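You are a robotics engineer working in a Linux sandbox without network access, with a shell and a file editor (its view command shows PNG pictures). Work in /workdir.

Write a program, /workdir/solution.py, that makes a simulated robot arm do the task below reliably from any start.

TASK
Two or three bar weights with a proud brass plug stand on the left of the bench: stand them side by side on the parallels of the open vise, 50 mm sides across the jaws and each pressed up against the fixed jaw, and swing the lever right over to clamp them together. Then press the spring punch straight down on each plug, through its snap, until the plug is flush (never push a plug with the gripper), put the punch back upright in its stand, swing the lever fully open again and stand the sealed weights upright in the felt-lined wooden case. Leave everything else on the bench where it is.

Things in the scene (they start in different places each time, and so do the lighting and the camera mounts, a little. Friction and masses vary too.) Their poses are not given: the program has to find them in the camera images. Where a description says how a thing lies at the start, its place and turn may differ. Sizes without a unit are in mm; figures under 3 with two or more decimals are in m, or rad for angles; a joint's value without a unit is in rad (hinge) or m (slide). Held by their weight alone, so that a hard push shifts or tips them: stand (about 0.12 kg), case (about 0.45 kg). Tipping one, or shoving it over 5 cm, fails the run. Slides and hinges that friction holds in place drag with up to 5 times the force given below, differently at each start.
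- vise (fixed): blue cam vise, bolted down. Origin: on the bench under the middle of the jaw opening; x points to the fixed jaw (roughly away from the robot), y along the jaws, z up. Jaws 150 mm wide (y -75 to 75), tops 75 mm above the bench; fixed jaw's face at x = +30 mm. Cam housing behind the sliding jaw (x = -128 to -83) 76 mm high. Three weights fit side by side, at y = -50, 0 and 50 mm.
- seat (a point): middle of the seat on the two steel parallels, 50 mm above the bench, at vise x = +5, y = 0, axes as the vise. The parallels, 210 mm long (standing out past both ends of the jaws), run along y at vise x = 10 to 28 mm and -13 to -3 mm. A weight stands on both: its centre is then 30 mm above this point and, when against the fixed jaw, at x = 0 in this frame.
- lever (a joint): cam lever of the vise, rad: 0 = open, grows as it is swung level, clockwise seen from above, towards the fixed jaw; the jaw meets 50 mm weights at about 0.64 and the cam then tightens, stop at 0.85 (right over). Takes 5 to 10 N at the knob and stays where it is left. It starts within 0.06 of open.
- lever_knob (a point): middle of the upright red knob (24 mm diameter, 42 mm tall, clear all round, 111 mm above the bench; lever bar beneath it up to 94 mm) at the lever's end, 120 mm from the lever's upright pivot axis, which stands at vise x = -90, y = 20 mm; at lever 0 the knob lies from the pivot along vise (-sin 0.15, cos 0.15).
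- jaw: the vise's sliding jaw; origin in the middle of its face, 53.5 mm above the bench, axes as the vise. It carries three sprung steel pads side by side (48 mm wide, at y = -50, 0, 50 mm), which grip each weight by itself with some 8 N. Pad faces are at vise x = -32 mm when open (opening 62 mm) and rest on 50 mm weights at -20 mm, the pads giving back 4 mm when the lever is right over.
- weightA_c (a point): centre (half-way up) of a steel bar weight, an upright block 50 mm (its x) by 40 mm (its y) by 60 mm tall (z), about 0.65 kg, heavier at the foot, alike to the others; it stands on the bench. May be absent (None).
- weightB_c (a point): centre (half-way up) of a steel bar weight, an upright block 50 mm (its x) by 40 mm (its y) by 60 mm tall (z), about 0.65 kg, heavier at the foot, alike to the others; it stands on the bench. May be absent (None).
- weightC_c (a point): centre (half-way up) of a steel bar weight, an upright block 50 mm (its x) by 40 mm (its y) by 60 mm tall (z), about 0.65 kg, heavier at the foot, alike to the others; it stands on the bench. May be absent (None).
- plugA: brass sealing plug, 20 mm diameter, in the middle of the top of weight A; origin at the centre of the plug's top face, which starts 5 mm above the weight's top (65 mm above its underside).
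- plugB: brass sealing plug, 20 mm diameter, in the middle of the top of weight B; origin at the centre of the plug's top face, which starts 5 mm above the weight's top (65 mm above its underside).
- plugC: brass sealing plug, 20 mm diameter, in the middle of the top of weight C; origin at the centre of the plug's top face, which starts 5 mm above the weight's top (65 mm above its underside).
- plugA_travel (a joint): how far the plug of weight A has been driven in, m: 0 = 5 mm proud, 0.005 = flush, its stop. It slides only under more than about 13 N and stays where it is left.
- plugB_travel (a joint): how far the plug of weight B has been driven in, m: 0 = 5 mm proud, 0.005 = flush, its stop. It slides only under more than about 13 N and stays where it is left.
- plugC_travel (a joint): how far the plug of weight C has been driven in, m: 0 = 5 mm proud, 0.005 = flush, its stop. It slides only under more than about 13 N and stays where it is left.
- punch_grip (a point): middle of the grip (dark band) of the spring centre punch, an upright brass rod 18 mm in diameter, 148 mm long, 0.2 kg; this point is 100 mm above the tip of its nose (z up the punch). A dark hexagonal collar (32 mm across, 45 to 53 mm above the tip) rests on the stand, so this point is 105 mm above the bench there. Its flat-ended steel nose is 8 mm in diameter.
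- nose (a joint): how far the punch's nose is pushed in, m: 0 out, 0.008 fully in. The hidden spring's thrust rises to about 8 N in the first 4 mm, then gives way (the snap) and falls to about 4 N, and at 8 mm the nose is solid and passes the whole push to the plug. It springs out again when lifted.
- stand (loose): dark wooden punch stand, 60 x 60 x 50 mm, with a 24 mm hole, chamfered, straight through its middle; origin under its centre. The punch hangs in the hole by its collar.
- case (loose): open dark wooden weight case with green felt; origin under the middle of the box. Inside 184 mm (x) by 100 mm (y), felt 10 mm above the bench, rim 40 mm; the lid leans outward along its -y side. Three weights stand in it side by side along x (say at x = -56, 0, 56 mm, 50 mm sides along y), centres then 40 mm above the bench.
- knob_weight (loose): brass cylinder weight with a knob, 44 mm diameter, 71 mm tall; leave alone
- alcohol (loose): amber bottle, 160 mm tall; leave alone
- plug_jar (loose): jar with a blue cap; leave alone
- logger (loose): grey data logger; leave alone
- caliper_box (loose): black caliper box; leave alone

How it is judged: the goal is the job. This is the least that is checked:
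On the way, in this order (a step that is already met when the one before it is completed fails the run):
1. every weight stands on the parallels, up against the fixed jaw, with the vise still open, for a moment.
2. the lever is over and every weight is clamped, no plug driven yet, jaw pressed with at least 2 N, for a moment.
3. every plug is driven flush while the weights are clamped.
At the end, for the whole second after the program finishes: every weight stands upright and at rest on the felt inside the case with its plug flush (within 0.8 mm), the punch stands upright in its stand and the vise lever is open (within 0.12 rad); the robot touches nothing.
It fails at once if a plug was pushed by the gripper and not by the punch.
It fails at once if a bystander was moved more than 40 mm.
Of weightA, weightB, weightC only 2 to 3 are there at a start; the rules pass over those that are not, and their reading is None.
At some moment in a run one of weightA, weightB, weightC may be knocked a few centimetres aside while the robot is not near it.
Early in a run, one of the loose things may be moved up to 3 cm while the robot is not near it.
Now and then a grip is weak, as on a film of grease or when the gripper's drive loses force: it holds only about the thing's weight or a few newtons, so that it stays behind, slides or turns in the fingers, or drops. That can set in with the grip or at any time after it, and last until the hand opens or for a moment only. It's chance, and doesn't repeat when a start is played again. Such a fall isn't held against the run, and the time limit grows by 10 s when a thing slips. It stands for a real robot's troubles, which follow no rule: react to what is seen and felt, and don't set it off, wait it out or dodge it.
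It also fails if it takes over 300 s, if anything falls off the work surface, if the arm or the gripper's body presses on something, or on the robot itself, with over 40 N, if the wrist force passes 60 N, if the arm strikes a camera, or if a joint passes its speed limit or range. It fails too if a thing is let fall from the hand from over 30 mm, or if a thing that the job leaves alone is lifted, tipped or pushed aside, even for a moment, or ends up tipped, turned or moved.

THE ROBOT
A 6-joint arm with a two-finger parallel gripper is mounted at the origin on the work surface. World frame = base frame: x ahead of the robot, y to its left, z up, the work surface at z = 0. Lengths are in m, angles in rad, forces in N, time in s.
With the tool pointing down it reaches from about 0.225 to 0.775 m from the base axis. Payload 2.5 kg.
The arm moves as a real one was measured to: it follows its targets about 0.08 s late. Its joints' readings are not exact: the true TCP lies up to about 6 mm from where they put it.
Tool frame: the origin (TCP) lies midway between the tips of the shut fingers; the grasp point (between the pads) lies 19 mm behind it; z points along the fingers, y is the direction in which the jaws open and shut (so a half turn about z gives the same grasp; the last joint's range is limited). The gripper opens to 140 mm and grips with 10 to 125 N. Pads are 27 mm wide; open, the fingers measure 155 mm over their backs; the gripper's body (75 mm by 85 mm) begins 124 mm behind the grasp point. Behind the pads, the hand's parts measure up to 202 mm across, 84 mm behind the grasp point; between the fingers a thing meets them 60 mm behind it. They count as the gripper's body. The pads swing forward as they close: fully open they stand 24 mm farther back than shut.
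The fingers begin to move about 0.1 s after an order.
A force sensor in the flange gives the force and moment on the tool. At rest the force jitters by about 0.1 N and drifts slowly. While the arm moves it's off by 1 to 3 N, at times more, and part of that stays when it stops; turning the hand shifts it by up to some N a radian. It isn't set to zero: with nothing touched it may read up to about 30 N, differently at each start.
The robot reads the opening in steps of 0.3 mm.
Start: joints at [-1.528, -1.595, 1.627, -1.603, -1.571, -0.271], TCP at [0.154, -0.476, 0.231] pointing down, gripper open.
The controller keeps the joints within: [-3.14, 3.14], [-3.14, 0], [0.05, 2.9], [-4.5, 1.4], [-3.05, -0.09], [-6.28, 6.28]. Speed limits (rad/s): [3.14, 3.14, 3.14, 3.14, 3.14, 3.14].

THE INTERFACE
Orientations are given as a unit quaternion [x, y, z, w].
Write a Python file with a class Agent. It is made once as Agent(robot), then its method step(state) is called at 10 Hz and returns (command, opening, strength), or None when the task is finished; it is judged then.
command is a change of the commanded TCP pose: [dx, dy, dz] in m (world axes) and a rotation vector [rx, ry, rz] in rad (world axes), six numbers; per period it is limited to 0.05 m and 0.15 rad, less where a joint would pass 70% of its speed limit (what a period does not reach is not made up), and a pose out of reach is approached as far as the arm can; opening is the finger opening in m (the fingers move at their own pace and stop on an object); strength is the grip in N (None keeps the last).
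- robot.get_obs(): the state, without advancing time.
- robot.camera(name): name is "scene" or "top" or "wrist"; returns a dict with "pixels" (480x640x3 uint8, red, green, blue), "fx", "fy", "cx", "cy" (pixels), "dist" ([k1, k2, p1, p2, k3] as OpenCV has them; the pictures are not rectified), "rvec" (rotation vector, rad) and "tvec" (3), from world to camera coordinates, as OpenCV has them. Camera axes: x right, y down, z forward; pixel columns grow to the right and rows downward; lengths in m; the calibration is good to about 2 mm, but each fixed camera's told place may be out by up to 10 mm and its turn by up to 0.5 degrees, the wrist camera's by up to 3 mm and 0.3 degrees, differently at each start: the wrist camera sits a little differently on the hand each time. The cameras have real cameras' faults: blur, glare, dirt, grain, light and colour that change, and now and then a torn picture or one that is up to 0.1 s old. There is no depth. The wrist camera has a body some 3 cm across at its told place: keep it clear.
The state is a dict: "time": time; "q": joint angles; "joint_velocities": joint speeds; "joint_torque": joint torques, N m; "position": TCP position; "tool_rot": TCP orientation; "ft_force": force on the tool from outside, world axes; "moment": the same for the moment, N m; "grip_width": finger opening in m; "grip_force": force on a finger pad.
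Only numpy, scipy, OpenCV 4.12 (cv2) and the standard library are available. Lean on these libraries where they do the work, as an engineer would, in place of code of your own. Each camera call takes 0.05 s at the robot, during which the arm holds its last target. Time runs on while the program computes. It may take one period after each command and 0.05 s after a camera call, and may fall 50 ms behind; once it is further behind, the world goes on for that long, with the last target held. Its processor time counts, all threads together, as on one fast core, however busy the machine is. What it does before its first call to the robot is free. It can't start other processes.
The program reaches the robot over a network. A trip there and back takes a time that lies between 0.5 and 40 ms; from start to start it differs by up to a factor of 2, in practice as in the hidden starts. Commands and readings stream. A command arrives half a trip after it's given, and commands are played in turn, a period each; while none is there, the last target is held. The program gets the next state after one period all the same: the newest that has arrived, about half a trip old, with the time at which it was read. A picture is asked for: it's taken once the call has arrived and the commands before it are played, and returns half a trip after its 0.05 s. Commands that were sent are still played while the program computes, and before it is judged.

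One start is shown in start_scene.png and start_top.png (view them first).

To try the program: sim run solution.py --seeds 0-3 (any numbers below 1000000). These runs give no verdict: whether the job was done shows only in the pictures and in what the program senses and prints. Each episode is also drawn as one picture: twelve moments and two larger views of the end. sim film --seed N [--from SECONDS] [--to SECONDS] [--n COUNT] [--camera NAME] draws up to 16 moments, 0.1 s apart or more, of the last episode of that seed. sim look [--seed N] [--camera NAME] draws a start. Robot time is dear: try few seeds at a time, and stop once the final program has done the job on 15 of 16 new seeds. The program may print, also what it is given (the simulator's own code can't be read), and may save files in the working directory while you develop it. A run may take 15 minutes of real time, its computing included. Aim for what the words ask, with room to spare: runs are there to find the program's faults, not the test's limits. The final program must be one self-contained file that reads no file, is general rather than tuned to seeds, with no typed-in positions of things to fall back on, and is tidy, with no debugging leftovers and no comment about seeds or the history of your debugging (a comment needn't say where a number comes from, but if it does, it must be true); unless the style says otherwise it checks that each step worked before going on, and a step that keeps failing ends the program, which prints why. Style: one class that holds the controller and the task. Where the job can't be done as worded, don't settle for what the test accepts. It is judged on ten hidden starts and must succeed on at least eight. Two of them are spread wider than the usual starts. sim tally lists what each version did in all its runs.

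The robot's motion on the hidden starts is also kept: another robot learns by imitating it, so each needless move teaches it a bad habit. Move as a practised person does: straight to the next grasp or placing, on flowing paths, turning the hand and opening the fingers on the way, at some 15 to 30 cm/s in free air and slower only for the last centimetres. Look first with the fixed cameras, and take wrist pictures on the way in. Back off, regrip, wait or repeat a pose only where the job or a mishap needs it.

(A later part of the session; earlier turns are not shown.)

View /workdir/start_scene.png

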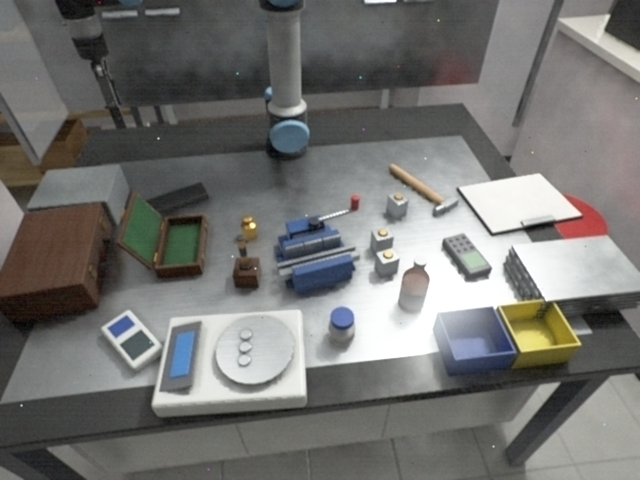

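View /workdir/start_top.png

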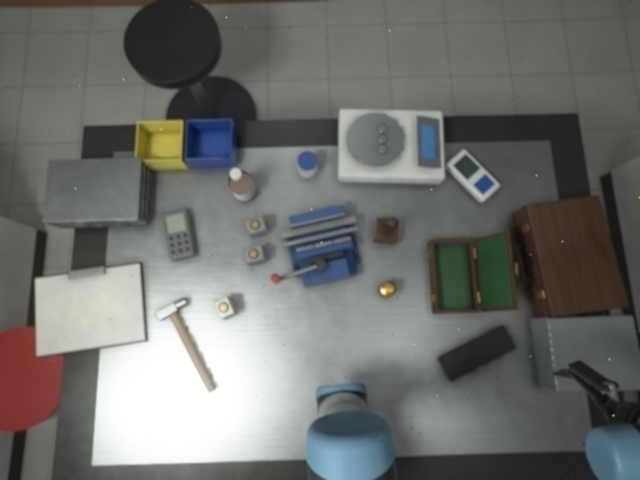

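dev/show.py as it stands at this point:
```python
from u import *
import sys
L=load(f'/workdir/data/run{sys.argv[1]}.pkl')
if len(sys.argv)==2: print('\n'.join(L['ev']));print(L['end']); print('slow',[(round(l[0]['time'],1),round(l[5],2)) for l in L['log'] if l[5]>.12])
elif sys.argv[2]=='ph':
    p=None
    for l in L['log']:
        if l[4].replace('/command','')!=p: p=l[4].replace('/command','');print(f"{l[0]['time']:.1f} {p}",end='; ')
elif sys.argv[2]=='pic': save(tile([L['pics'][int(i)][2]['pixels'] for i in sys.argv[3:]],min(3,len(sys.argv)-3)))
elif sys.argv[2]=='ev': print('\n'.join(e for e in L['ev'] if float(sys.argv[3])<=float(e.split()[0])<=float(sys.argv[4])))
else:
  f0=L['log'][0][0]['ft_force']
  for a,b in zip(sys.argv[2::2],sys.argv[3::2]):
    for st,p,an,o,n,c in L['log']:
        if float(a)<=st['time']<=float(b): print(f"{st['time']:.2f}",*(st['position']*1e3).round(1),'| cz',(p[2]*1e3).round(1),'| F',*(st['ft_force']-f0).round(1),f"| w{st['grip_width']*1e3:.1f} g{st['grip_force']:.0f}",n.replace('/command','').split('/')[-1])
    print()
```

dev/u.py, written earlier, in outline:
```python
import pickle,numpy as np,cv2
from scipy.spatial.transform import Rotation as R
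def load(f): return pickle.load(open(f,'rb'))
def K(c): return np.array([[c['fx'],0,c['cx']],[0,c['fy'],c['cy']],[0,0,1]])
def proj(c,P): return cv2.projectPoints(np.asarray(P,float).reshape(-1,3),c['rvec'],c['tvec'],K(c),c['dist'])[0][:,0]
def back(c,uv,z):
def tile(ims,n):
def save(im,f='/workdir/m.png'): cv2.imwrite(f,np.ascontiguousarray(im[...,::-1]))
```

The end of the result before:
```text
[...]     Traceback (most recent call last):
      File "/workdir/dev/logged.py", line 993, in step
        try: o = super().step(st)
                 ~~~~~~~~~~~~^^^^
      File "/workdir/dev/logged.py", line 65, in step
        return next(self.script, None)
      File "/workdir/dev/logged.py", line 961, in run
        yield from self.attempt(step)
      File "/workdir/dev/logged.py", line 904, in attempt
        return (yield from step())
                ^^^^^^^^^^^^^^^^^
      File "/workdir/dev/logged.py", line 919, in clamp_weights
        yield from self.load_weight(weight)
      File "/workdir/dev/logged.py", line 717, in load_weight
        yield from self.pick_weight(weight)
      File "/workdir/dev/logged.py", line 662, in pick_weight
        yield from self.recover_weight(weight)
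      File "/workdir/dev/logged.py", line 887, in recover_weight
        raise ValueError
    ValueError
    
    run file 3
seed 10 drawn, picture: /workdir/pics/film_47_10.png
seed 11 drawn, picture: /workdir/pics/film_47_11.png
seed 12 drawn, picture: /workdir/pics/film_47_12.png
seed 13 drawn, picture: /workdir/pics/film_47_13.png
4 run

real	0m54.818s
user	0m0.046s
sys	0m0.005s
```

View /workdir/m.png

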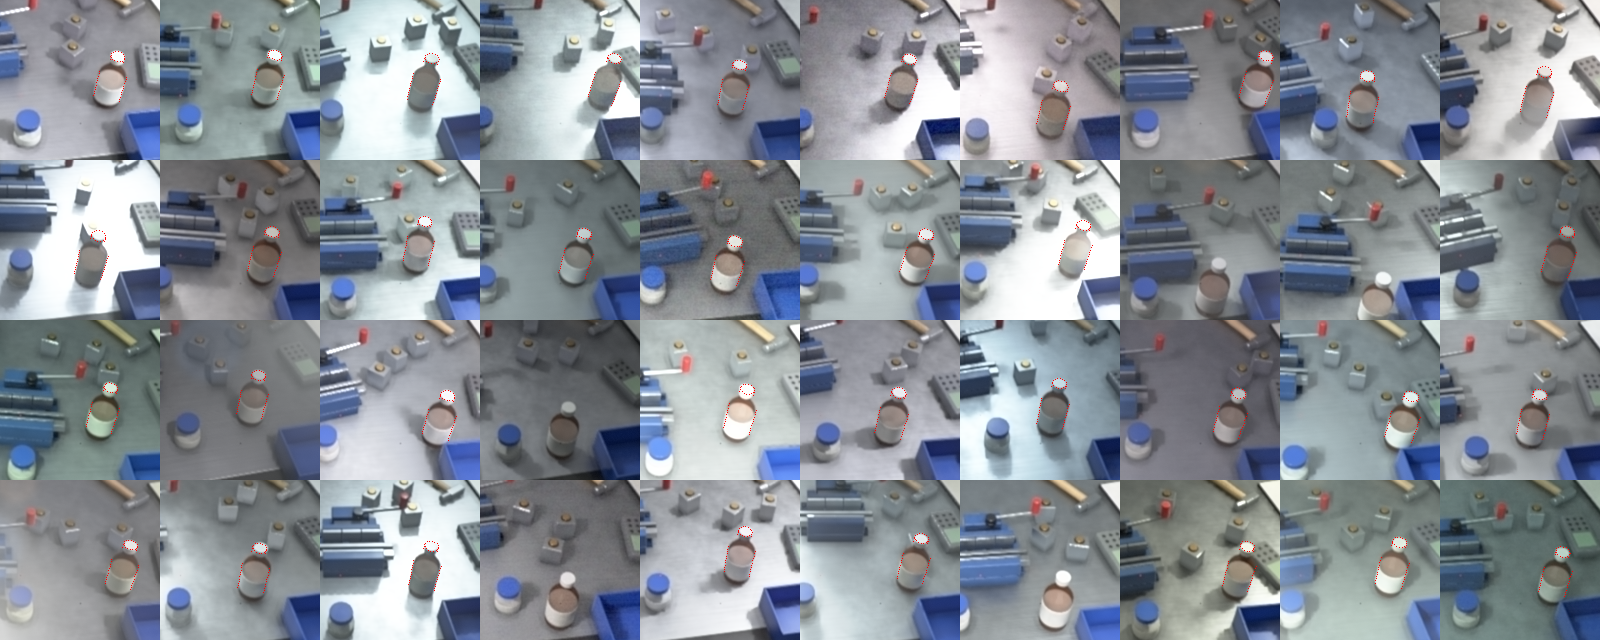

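```bash
cd /workdir/dev; wc -l p?.py; python3 show.py 1 ev 0 7.1; echo; python3 show.py 2 ev 6 17; echo; python3 show.py 4 ev 0 25 | grep -v grasp; echo;  python3 show.py 3 ev 0 25; python3 -c "
from u import *
ims=[]
for k in (1,2,3,4):
  L=load(f'../data/run{k}.pkl');w=[p for p in L['pics'] if p[1]=='wrist'];ims+=[w[i][2]['pixels'] for i in (1,2,-1)]
save(tile(ims,3))"
```

View /workdir/m.png

```text
   39 p0.py
  321 p1.py
  236 p2.py
  366 p3.py
  962 total
0.0 grasp [-2.8263  0.    ] 0.074 room 0.0133 cost 0.4
0.0 grasp [-1.0124  0.    ] 0.074 room 0.0277 cost -1.2
0.0 grasp [-1.9863  0.    ] 0.074 room 0.0100 cost -1.0
0.0 grasp [-1.0124  0.    ] 0.074 room 0.0277 cost -1.2
4.0 fit 6 wrist weight 0.40 0.92 [0.4408 0.2573 0.     0.4946] [ 12.8   8.7   0.  -63.7]
4.0 fit 6 wrist knob 0.44 1.00 [0.5424 0.2608 0.     0.    ] [8.  9.5 0.  0. ]
4.0 grasp [-1.0762  0.    ] 0.074 room 0.0210 cost -1.5
5.4 fit 7 wrist plug 0.84 0.94 [0.4399 0.2568 0.     0.4946] [-0.9 -0.5  0.   0. ]
7.1 fit 8 wrist vise 0.22 0.43 [ 0.6243  0.1026  0.     -0.1676] [12.6  7.1  0.  15.5]

7.1 fit 8 wrist vise 0.38 0.53 [ 0.5552  0.0971  0.     -0.1231] [-1.6 -1.8  0.  13.7]
7.1 wslide 0.0 0.77 0.73 0.72 0.71 0.70 0.68 0.65 0.62 0.58 0.54
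9.0 grasp [-2.023  0.   ] 0.074 room 0.0350 cost -1.6
9.0 grasp [-2.023  0.   ] 0.074 room 0.0350 cost -1.6
10.5 fit 9 wrist weight 0.51 1.00 [ 0.5165  0.2922  0.     -0.4308] [ 0.7  1.4  0.  21.4]
10.5 fit 9 wrist knob 0.64 1.00 [0.4724 0.2492 0.     0.    ] [3.7 1.2 0.  0. ]
10.5 grasp [-2.0016  0.    ] 0.074 room 0.0352 cost -1.9
11.8 fit 10 wrist plug 0.76 0.97 [ 0.5164  0.2914  0.     -0.4308] [-0.1 -0.9  0.   0. ]
13.6 fit 11 wrist vise 0.43 0.70 [ 0.5566  0.0971  0.     -0.1248] [ 1.4  0.   0.  -1.7]
13.6 wslide 0.0 0.75 0.72 0.70 0.69 0.67 0.64 0.60 0.57 0.53 0.50
16.6 fit 12 wrist knob 0.65 1.00 [0.4718 0.2494 0.     0.    ] [-2.3  1.3  0.   0. ]
16.6 fit 12 wrist weight 0.11 0.30 [0.5435 0.058  0.05   1.3858] [  -9.6   11.     0.  1509. ]
16.6 fit 12 wrist plug 0.19 0.50 [ 0.5444  0.0803  0.05   -0.1231] [-8.8 33.3  0.   0. ]
16.6 fit 12 wrist weight 0.21 0.63 [ 0.5476  0.0854  0.05   -1.7061] [    3.2     5.1     0.  -1583. ]
16.6 fit 12 wrist weight 0.54 0.85 [ 0.5625  0.0982  0.05   -0.1248] [2.4 1.5 0.  0. ]

3.9 fit 6 wrist weight 0.47 1.00 [0.4857 0.262  0.     0.3825] [-3.1  0.7  0.  -5.3]
3.9 fit 6 wrist knob 0.61 1.00 [0.5275 0.1859 0.     0.    ] [ 2.5 -1.5  0.   0. ]
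5.2 fit 7 wrist plug 0.79 0.81 [0.485  0.2628 0.     0.3825] [-0.7  0.7  0.   0. ]
7.1 fit 8 wrist vise 0.33 0.51 [ 0.6134  0.0309  0.     -0.1059] [ 2.7 -5.1  0.  22.5]
7.1 wslide 0.0 0.80 0.79 0.78 0.75 0.73 0.69 0.61 0.57 0.48 0.47
11.0 fit 9 wrist weight 0.53 1.00 [ 0.4846  0.3516  0.     -1.0342] [-3.8  7.2  0.  31.9]
11.0 fit 9 wrist knob 0.51 1.00 [0.5281 0.1851 0.     0.    ] [1.2 4.8 0.  0. ]
12.4 fit 10 wrist plug 0.79 0.88 [ 0.4836  0.3508  0.     -1.0342] [-1.  -0.7  0.   0. ]
14.4 fit 11 wrist vise 0.41 0.69 [ 0.6145  0.0311  0.     -0.1059] [1.1 0.2 0.  0. ]
14.4 wslide 0.0 0.80 0.79 0.78 0.73 0.72 0.67 0.52 0.52 0.44 0.46
18.0 fit 12 wrist weight 0.04 1.00 [0.6353 0.2755 0.     0.1848] [    8.7     9.      0.  -1213.5]
18.0 fit 12 wrist plug 0.83 1.00 [0.6843 0.2823 0.     1.3984] [57.8 15.8  0.   0. ]
18.0 fit 12 wrist weight 0.60 1.00 [0.6838 0.282  0.     1.5079] [ -0.5  -0.3   0.  109.5]
18.0 fit 12 wrist knob 0.00 0.00 [0.5183 0.1696 0.     0.    ] [-10.8 -10.8   0.    0. ]
18.6 fit 13 wrist weight 0.46 1.00 [0.6829 0.2804 0.     1.5227] [-0.9 -1.6  0.  14.8]
18.6 fit 13 wrist knob 0.00 0.00 [0.5181 0.1695 0.     0.    ] [-11. -11.   0.   0.]
19.6 fit 14 wrist plug 0.54 1.00 [0.6819 0.2804 0.     1.5227] [-1.  0.  0.  0.]
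21.9 fit 15 wrist vise 0.38 0.95 [ 0.615   0.0314  0.     -0.1157] [ 0.5  0.3  0.  -9.8]
21.9 wslide 0.0 0.79 0.77 0.74 0.72 0.68 0.68 0.66 0.65 0.58 0.56
24.9 fit 16 wrist knob 0.61 1.00 [0.5273 0.1845 0.     0.    ] [-3.8  2.9  0.   0. ]
24.9 fit 16 wrist weight 0.09 0.18 [ 0.6167 -0.0095  0.05   -0.7406] [   5.3    9.6    0.  -634.7]
24.9 fit 16 wrist plug 0.15 0.38 [ 0.6046  0.0113  0.05   -0.1059] [-6.8 30.5  0.   0. ]
24.9 fit 16 wrist weight 0.19 0.59 [0.6092 0.0164 0.05   1.2531] [   4.6    5.1    0.  1359. ]
24.9 fit 16 wrist weight 0.64 0.82 [ 0.6218  0.031   0.05   -0.1059] [3.6 0.3 0.  0. ]
24.9 fit 16 wrist weight 0.70 1.00 [ 0.6276  0.0812  0.05   -0.121 ] [ 3.2  0.5  0.  -5.2]

0.0 grasp [-1.3953  0.45  ] 0.074 room 0.0119 cost -0.5
0.0 grasp [-0.9986  0.    ] 0.074 room 0.0974 cost -1.3
0.0 grasp [-1.9308  0.    ] 0.074 room 0.0326 cost -1.3
0.0 grasp [-0.9986  0.    ] 0.074 room 0.0974 cost -1.3
4.0 fit 6 wrist weight 0.59 1.00 [0.4016 0.3064 0.     2.0749] [  -2.    -1.     0.  1502.7]
4.0 fit 6 wrist knob 0.51 1.00 [0.5453 0.2511 0.     0.    ] [-2.   0.9  0.   0. ]
4.0 grasp [-2.6375  0.    ] 0.074 room 0.0743 cost 0.4
5.7 fit 7 wrist weight 0.56 1.00 [0.4024 0.3081 0.     2.0846] [0.8 1.7 0.  9.7]
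5.7 fit 7 wrist knob 0.01 0.03 [0.5533 0.2418 0.     0.    ] [  7.2 -10.    0.    0. ]
5.7 grasp [-2.6278  0.    ] 0.074 room 0.0745 cost -1.3
6.9 fit 8 wrist plug 0.74 1.00 [0.401  0.3097 0.     2.0846] [-1.4  1.6  0.   0. ]
8.8 fit 9 wrist vise 0.32 0.49 [ 0.6397  0.0984  0.     -0.0819] [ 1.8 -4.6  0.  19.1]
8.8 wslide 0.0 0.74 0.73 0.69 0.62 0.64 0.64 0.56 0.56 0.46 0.48
10.7 grasp [-1.3953  0.45  ] 0.074 room 0.0139 cost -0.4
10.7 grasp [-1.9308  0.    ] 0.074 room 0.0320 cost -1.7
10.7 grasp [-1.9308  0.    ] 0.074 room 0.0320 cost -1.7
12.2 fit 10 wrist weight 0.61 1.00 [ 0.4304  0.1493  0.     -0.3547] [-2.1  2.6  0.   5.3]
12.2 fit 10 wrist knob 0.00 0.00 [0.5341 0.2345 0.     0.    ] [-11. -11.   0.   0.]
12.2 grasp [-1.9255  0.    ] 0.074 room 0.0342 cost -1.9
13.5 fit 11 wrist plug 0.77 0.81 [ 0.4304  0.1493  0.     -0.3547] [0. 0. 0. 0.]
15.0 fit 12 wrist vise 0.43 0.69 [ 0.6401  0.0978  0.     -0.0684] [ 0.4 -0.5  0.  13.5]
15.0 wslide 0.0 0.74 0.70 0.64 0.63 0.62 0.60 0.55 0.55 0.44 0.47
16.7 grasp [-1.3953  0.45  ] 0.074 room 0.0139 cost -0.4
16.7 grasp [-1.3953  0.45  ] 0.074 room 0.0139 cost -0.4
18.2 fit 13 wrist weight 0.45 1.00 [0.6024 0.2731 0.     0.2241] [-1.4  2.2  0.  48.6]
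18.2 fit 13 wrist knob 0.57 1.00 [0.546 0.249 0.    0.   ] [2.5 5.4 0.  0. ]
18.2 grasp [-1.3467  0.45  ] 0.074 room 0.0155 cost -1.0
19.5 fit 14 wrist plug 0.81 1.00 [0.6024 0.2728 0.     0.2241] [ 0.  -0.3  0.   0. ]
20.7 fit 15 wrist vise 0.38 0.69 [ 0.6395  0.1006  0.     -0.0772] [-0.6  2.8  0.  -8.7]
20.7 wslide 0.0 0.81 0.77 0.72 0.71 0.72 0.72 0.70 0.71 0.71 0.71
23.9 fit 16 wrist knob 0.69 1.00 [0.5462 0.2478 0.     0.    ] [-0.8  0.4  0.   0. ]
23.9 fit 16 wrist weight 0.09 0.12 [ 0.6409  0.0528  0.05   -0.9261] [   0.5    4.6    0.  -844.2]
23.9 fit 16 wrist plug 0.13 0.38 [ 0.631   0.0793  0.05   -0.0819] [-9.4 31.1  0.   0. ]
23.9 fit 16 wrist weight 0.18 0.57 [0.6358 0.0844 0.05   1.3019] [   4.8    5.2    0.  1383.8]
23.9 fit 16 wrist weight 0.59 0.81 [ 0.6472  0.0991  0.05   -0.0951] [  2.9   1.5   0.  -26.7]
23.9 fit 16 wrist weight 0.63 1.00 [ 0.6518  0.1519  0.05   -0.0667] [ 2.8  1.8  0.  10.5]
```

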